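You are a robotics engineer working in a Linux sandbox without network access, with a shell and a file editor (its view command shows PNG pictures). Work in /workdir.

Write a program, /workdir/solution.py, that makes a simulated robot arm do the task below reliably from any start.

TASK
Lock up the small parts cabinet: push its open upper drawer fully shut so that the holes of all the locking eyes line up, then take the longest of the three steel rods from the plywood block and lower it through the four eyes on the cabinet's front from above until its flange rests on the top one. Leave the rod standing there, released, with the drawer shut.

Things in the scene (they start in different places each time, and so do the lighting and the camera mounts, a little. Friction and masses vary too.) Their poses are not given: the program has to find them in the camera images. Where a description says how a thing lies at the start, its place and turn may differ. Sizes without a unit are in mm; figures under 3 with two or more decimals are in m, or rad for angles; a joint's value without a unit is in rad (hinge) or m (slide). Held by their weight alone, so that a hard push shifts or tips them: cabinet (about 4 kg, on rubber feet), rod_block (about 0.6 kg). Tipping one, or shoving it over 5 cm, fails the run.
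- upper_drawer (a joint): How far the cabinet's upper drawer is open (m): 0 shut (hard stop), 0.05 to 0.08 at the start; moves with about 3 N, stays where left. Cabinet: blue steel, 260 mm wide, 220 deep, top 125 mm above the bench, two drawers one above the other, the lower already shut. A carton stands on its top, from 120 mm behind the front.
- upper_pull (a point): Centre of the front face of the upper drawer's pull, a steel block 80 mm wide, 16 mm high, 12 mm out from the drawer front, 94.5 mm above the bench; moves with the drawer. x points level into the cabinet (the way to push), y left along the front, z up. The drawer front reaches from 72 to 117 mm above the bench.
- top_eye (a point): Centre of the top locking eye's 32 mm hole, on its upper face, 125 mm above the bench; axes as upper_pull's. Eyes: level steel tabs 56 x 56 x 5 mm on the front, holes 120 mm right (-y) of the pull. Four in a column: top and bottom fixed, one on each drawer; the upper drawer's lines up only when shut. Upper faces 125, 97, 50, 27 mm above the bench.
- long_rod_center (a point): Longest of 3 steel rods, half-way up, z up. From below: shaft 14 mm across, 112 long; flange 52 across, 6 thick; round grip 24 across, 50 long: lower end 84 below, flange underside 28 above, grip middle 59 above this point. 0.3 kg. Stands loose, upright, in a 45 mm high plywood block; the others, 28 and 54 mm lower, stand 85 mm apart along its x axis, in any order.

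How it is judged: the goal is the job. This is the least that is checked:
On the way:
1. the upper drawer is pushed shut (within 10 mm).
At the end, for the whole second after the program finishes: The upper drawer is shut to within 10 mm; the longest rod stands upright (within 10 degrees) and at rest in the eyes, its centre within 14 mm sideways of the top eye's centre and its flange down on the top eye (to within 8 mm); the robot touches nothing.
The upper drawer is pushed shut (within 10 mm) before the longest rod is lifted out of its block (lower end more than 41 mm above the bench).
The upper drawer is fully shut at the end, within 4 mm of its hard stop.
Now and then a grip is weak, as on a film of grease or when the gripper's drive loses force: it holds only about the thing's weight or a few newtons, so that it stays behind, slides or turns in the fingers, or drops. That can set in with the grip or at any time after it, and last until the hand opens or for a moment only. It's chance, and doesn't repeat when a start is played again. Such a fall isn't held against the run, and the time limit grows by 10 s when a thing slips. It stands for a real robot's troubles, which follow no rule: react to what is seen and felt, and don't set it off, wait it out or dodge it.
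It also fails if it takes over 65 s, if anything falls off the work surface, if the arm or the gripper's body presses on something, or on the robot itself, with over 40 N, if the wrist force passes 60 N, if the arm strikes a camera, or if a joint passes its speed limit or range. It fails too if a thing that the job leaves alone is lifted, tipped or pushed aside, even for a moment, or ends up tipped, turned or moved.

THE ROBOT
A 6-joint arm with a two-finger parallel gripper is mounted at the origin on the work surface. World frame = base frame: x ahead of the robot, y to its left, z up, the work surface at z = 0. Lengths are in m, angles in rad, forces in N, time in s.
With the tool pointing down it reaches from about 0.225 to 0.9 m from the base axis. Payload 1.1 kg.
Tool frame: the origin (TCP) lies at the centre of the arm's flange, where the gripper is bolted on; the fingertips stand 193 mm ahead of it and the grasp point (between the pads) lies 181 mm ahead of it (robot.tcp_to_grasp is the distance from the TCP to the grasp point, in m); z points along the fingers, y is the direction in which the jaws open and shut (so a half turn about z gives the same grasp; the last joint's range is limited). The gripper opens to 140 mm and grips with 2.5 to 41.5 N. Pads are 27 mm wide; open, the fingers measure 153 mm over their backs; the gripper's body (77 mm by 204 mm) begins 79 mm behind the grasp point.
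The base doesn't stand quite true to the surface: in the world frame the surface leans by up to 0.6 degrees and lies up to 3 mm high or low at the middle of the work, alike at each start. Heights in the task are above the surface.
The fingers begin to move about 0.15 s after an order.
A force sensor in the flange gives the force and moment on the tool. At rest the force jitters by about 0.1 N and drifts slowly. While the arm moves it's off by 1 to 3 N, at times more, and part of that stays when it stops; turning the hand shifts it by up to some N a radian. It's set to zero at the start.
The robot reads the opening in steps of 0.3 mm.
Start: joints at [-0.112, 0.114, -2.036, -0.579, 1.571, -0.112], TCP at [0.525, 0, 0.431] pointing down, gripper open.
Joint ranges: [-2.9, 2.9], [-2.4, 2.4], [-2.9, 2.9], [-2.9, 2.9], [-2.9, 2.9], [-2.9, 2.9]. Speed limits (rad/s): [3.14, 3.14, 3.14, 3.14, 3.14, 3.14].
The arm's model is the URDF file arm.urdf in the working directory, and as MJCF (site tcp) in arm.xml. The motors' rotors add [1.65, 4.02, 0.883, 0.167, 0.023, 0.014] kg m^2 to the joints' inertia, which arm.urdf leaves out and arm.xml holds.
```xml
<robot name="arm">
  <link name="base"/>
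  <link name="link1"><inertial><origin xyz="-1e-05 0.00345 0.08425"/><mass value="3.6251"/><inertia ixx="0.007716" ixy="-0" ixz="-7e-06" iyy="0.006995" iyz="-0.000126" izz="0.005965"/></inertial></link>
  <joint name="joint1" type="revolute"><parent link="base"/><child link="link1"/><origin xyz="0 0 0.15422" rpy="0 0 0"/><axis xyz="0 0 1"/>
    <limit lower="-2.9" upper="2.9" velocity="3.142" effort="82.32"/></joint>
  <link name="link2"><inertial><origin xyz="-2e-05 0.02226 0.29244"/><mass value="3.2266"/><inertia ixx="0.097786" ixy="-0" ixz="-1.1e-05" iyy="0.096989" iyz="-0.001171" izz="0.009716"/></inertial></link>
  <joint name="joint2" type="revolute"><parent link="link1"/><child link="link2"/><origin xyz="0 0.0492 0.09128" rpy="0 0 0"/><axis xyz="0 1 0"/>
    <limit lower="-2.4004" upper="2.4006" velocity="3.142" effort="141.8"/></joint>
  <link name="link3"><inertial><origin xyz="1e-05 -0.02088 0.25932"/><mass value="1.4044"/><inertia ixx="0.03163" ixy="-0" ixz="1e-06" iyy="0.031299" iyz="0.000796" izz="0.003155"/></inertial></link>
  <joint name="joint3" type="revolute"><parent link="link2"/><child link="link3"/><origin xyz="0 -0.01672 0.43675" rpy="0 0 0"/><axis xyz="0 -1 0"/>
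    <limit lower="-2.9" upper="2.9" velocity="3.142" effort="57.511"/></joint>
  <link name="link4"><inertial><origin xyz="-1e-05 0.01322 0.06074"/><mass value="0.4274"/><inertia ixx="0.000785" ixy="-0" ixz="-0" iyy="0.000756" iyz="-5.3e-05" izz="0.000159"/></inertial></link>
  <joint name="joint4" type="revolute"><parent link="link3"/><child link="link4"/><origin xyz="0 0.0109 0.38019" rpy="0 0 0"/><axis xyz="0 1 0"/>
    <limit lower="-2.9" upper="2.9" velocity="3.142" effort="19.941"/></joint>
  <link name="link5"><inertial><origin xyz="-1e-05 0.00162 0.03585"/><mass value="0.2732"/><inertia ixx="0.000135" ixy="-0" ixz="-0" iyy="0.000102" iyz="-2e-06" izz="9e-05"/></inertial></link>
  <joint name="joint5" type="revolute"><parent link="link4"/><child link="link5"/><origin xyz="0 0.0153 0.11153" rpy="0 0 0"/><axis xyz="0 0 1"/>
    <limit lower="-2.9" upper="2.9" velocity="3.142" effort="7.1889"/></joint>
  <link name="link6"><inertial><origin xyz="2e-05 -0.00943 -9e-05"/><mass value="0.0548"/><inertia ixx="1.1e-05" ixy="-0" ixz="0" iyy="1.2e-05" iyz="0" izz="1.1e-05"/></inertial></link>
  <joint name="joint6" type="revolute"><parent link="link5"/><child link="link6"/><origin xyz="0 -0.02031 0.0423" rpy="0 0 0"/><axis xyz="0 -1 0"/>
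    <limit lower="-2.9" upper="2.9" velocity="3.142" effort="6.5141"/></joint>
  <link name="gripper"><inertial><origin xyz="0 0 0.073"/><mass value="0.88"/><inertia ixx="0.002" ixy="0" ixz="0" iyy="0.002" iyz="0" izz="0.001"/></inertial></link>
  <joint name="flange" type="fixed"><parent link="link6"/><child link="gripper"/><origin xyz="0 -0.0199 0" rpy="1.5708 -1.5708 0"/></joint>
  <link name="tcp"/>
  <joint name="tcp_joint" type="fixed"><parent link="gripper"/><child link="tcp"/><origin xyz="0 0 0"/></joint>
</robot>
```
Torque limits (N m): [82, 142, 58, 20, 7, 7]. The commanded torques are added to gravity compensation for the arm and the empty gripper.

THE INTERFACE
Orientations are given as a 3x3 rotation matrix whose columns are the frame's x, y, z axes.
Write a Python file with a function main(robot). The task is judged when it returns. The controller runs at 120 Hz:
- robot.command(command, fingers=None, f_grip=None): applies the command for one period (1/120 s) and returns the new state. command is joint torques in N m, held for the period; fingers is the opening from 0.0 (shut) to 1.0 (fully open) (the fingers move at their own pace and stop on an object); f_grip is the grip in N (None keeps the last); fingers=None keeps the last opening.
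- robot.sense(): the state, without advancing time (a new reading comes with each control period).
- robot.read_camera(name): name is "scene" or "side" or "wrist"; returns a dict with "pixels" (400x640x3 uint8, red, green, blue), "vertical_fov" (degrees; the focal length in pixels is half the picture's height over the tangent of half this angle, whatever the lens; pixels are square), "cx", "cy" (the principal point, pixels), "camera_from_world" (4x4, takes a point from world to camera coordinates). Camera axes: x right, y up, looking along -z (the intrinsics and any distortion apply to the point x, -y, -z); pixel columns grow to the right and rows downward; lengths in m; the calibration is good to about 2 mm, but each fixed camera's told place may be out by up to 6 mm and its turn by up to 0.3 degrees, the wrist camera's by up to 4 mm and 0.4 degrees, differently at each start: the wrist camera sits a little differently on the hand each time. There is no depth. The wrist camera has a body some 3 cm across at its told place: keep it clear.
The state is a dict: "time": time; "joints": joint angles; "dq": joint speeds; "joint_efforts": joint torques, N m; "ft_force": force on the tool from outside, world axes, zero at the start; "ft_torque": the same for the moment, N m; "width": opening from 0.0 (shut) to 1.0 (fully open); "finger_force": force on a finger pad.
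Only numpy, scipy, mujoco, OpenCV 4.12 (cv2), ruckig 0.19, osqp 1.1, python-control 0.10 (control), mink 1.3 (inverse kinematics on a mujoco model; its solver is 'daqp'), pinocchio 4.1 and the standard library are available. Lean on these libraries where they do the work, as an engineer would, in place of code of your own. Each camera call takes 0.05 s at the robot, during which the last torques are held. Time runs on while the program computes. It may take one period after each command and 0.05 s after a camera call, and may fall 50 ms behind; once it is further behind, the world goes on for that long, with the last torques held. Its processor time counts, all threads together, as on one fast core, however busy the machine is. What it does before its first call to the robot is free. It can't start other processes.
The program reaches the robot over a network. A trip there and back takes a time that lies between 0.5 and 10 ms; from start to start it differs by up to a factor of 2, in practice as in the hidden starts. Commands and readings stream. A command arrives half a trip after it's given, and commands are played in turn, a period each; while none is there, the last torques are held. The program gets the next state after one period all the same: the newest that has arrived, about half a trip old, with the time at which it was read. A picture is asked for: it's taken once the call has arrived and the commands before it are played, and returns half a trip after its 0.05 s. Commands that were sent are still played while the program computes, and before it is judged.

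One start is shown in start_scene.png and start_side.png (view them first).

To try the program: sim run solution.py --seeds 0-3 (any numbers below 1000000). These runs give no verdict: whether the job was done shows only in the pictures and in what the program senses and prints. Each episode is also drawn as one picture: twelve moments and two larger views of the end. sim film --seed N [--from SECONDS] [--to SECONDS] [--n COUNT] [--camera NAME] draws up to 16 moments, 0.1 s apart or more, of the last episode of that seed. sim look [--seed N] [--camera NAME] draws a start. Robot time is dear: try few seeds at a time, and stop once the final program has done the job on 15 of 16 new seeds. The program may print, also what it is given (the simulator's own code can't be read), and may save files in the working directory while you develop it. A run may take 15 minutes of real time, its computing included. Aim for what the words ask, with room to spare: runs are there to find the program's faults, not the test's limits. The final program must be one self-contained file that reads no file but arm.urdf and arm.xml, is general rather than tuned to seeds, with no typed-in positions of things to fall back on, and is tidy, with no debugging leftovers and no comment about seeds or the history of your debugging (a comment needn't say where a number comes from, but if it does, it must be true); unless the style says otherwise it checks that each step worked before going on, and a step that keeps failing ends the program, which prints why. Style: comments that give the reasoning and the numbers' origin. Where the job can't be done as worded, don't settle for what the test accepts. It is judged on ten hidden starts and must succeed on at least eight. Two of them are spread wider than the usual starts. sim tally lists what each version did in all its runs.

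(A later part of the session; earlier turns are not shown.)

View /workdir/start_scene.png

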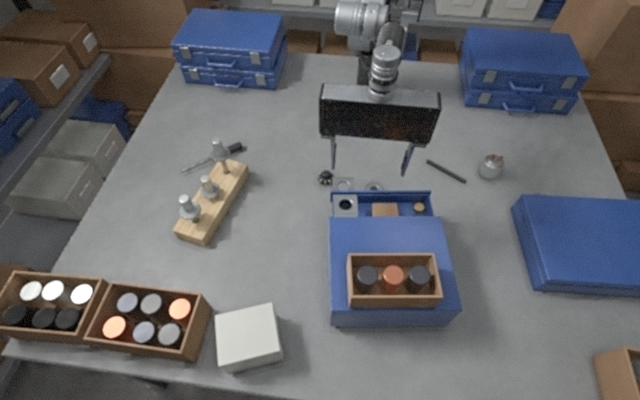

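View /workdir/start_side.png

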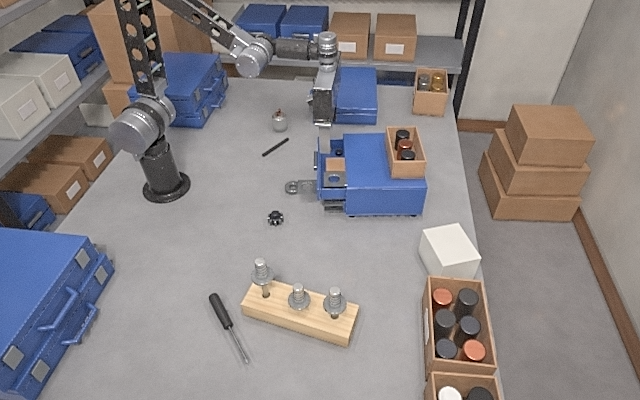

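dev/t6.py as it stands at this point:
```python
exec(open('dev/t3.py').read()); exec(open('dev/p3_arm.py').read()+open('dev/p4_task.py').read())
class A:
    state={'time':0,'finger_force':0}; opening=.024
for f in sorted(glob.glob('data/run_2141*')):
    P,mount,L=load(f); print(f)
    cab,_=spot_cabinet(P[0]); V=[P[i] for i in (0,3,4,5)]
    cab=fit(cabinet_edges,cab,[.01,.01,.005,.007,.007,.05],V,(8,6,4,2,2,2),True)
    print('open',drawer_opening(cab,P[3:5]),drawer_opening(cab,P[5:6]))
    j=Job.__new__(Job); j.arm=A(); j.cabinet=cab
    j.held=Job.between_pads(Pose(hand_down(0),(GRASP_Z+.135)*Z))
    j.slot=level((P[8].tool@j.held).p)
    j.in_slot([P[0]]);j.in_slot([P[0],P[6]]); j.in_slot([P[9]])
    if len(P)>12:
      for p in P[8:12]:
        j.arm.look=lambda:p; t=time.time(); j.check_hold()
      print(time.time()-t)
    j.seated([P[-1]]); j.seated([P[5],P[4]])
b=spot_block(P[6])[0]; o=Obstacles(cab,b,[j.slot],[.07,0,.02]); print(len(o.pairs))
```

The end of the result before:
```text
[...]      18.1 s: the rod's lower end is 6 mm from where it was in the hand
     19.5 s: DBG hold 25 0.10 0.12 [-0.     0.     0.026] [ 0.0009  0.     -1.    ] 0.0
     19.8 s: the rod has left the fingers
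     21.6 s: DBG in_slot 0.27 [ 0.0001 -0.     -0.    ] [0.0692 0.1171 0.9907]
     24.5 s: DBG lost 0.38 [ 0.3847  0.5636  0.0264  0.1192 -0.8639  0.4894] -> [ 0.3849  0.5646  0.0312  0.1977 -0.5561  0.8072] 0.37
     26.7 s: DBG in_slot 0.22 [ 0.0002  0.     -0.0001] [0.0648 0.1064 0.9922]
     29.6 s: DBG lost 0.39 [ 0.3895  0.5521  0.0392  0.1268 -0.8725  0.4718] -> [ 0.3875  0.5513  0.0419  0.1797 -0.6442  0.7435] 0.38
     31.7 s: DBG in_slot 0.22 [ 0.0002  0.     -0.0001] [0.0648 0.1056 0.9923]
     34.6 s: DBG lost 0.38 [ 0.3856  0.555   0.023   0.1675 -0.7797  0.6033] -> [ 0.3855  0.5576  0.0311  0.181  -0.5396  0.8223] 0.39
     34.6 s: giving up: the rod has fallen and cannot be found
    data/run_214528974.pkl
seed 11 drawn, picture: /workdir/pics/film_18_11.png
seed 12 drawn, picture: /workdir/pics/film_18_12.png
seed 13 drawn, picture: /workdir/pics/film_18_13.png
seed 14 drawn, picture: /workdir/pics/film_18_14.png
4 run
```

```bash
cd /workdir; cat > dev/show2.py <<'E'
import sys,pickle,cv2,numpy as np
im=[]
for a in sys.argv[1:]:
    f,idx=a.split(':'); sh,L=pickle.load(open(f'data/run_{f}.pkl','rb'))
    for i in map(int,idx.split(',')):
        b=sh[i]['pixels'][...,::-1].copy(); cv2.putText(b,f"{f} {i} t={sh[i]['t']:.1f}",(5,390),0,.7,(0,255,255),2); im.append(b)
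while len(im)%3: im.append(im[0]*0)
cv2.imwrite('m0.png',np.vstack([np.hstack(im[j:j+3]) for j in range(0,len(im),3)]))
E
python dev/show2.py 214517367:5,-3,-1 214528974:5,11,-3 214540534:11,13,14,15,16,17
```

View /workdir/m0.png

View /workdir/pics/film_18_14.png

View /workdir/pics/film_18_13.png

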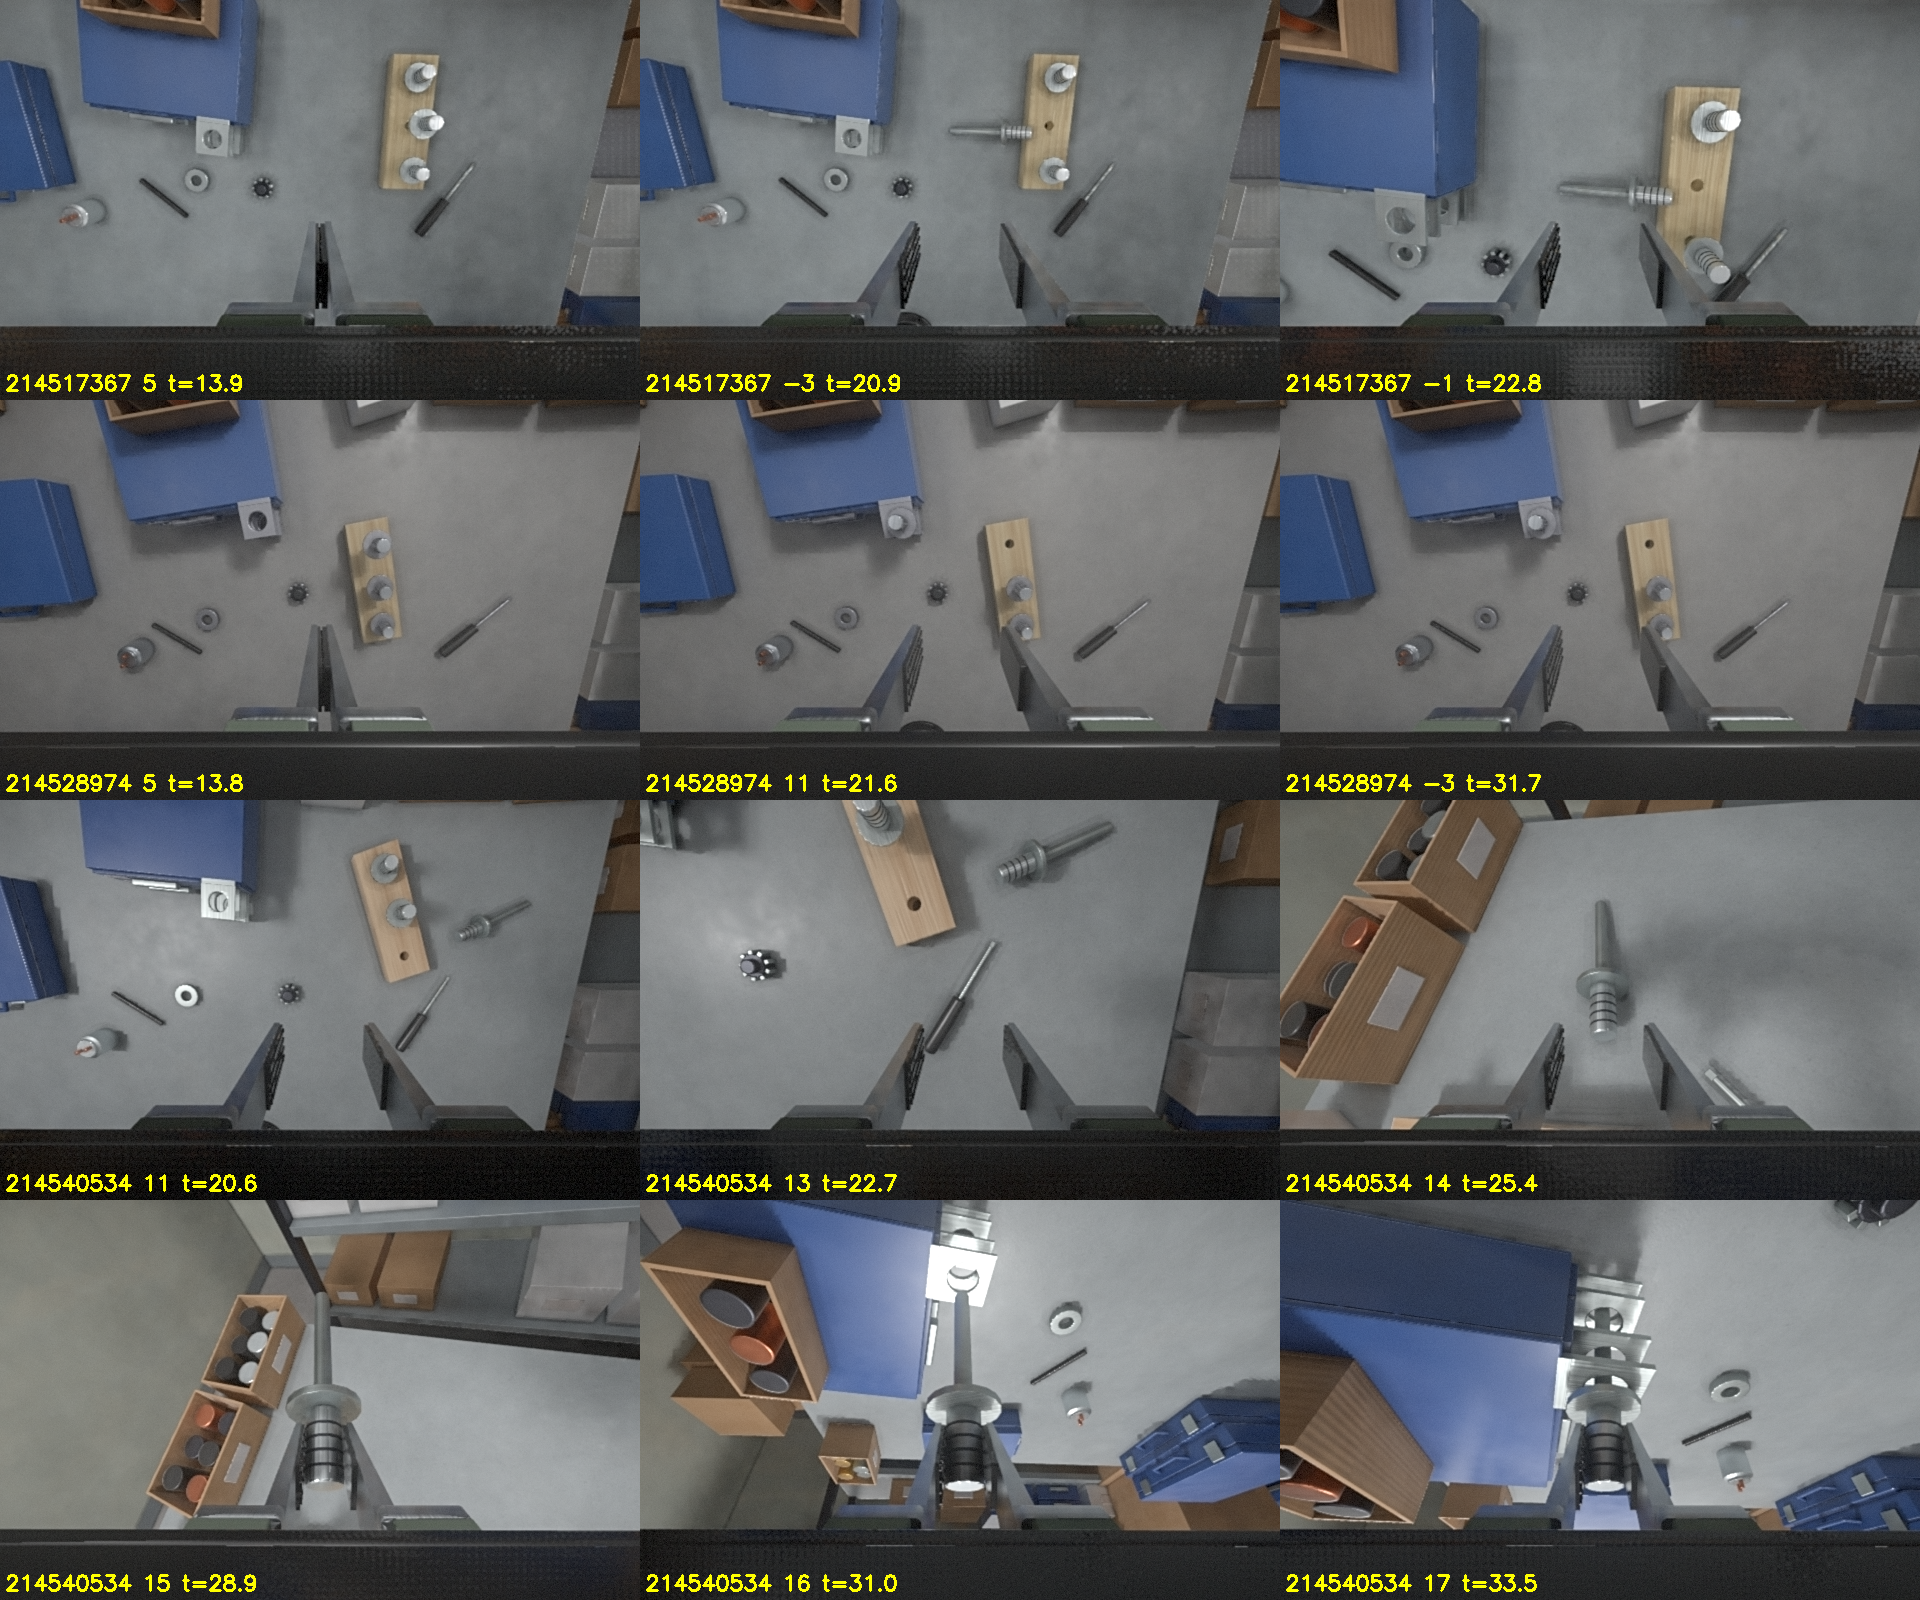

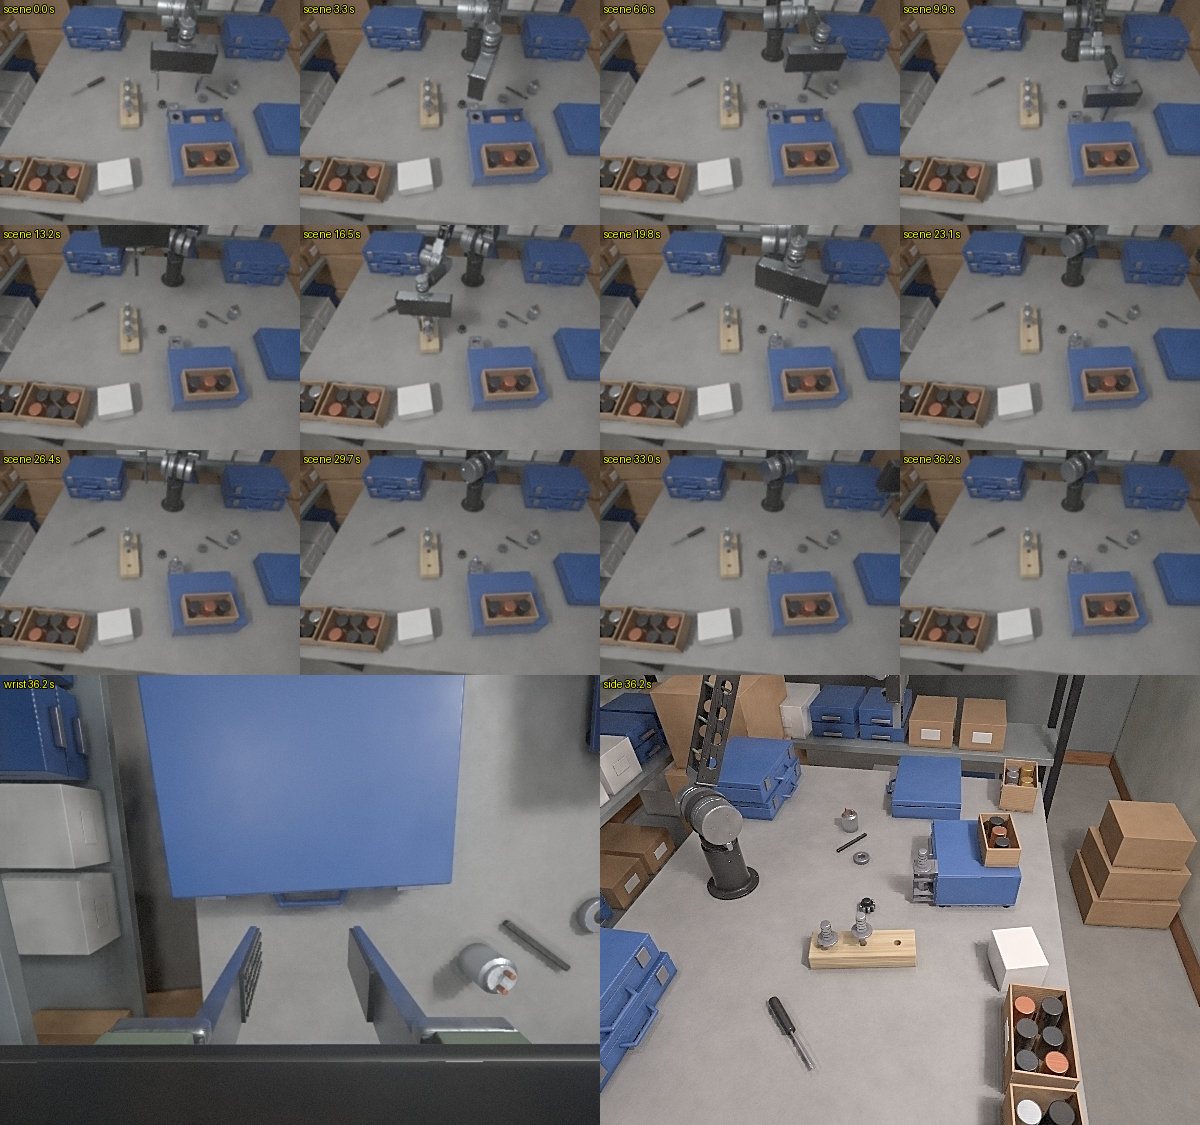

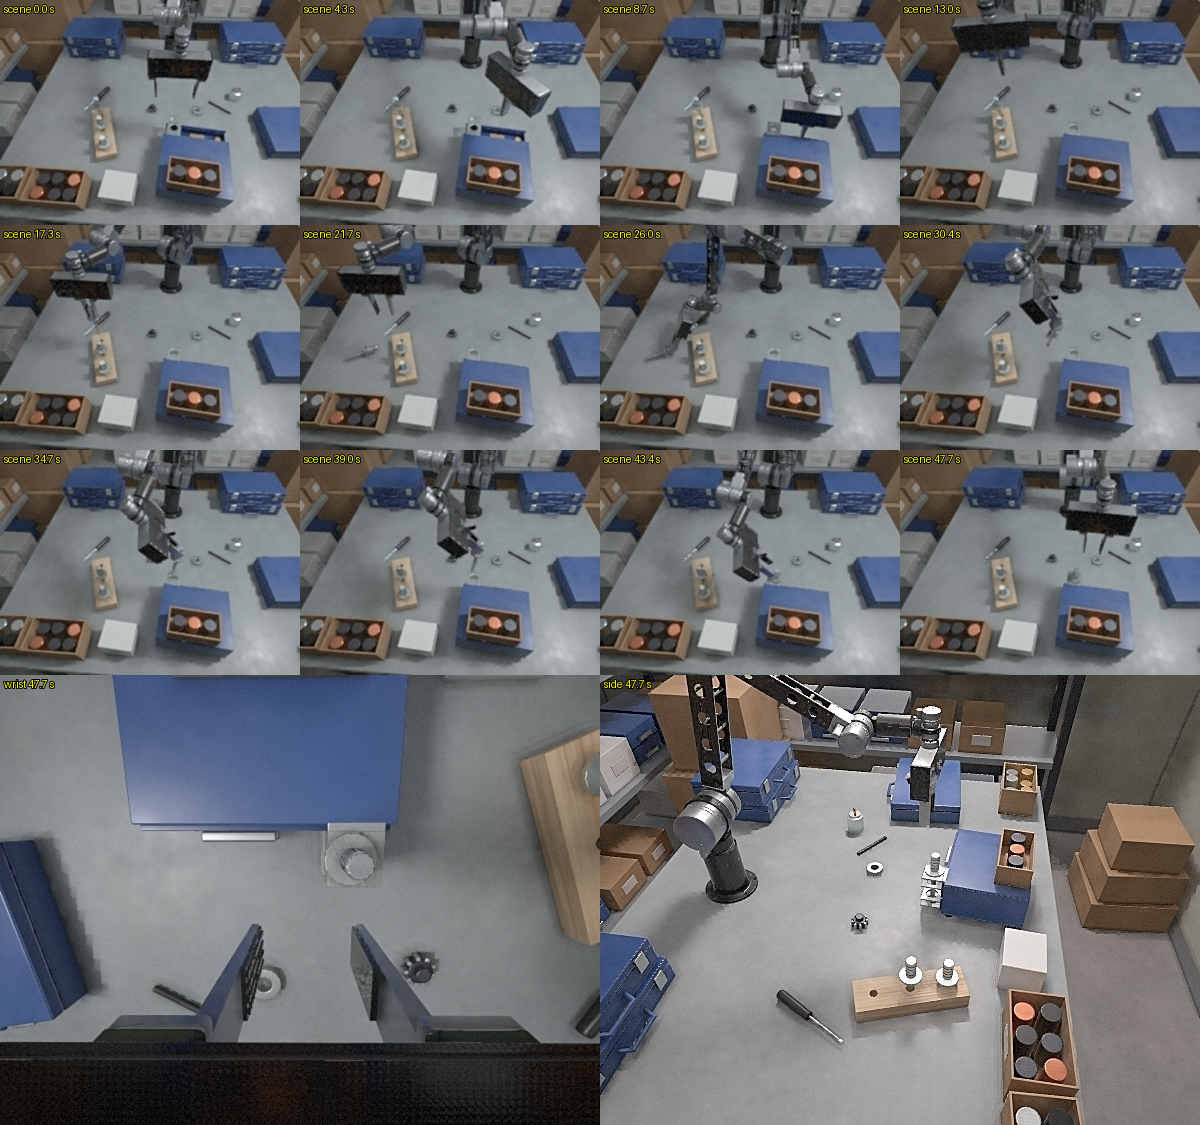

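```bash
cd /workdir; cat > dev/t8.py <<'E'
exec(open('dev/t3.py').read()); exec(open('dev/p3_arm.py').read()+open('dev/p4_task.py').read())
ims=[]
for f,idx,al in (('214540534',(15,16),37),('214535412',(16,17),58)):
    P,mount,L=load(f'data/run_{f}.pkl'); print(len(P))
    cab,_=spot_cabinet(P[0]); cab=fit(cabinet_edges,cab,[.01,.01,.005,.007,.007,.05],P[:4],(8,6,4,2,2,2),True)
    for i in idx:
        p=P[i]; a=np.radians(al)
        h=Job.between_pads(tool_at((.123+.012*np.cos(a)+.0165*np.sin(a))*Z,hand_down(0)@turn(-a*Y)).inverse())
        r=fit(held_edges,p.tool@h,[.003,.001,.003,0,.05,0],[p],(5,3,2,2)); k=p.tool.inverse()@r
        print(np.degrees(np.arcsin(k.R[0,2])),k.inverse()(GRASP_Z*Z),support(held_edges,r,[p]))
        ims.append(draw(p,[(held_edges,r)],4)[100:1250,1050:1530])
cv2.imwrite('m0.png',np.hstack(ims))
E
python dev/t8.py
```

View /workdir/m0.png

```text
25
-38.17391095315982 [-0.0015  0.0004  0.1436] 0.7593227396001324
-38.50056536350878 [-0.0026  0.0004  0.1447] 0.8157711300387581
22
-58.921661044222944 [-0.0036  0.0013  0.1438] 0.27645322439022557
-59.255319023205345 [-0.0013 -0.0005  0.1436] 0.760199662232568
```

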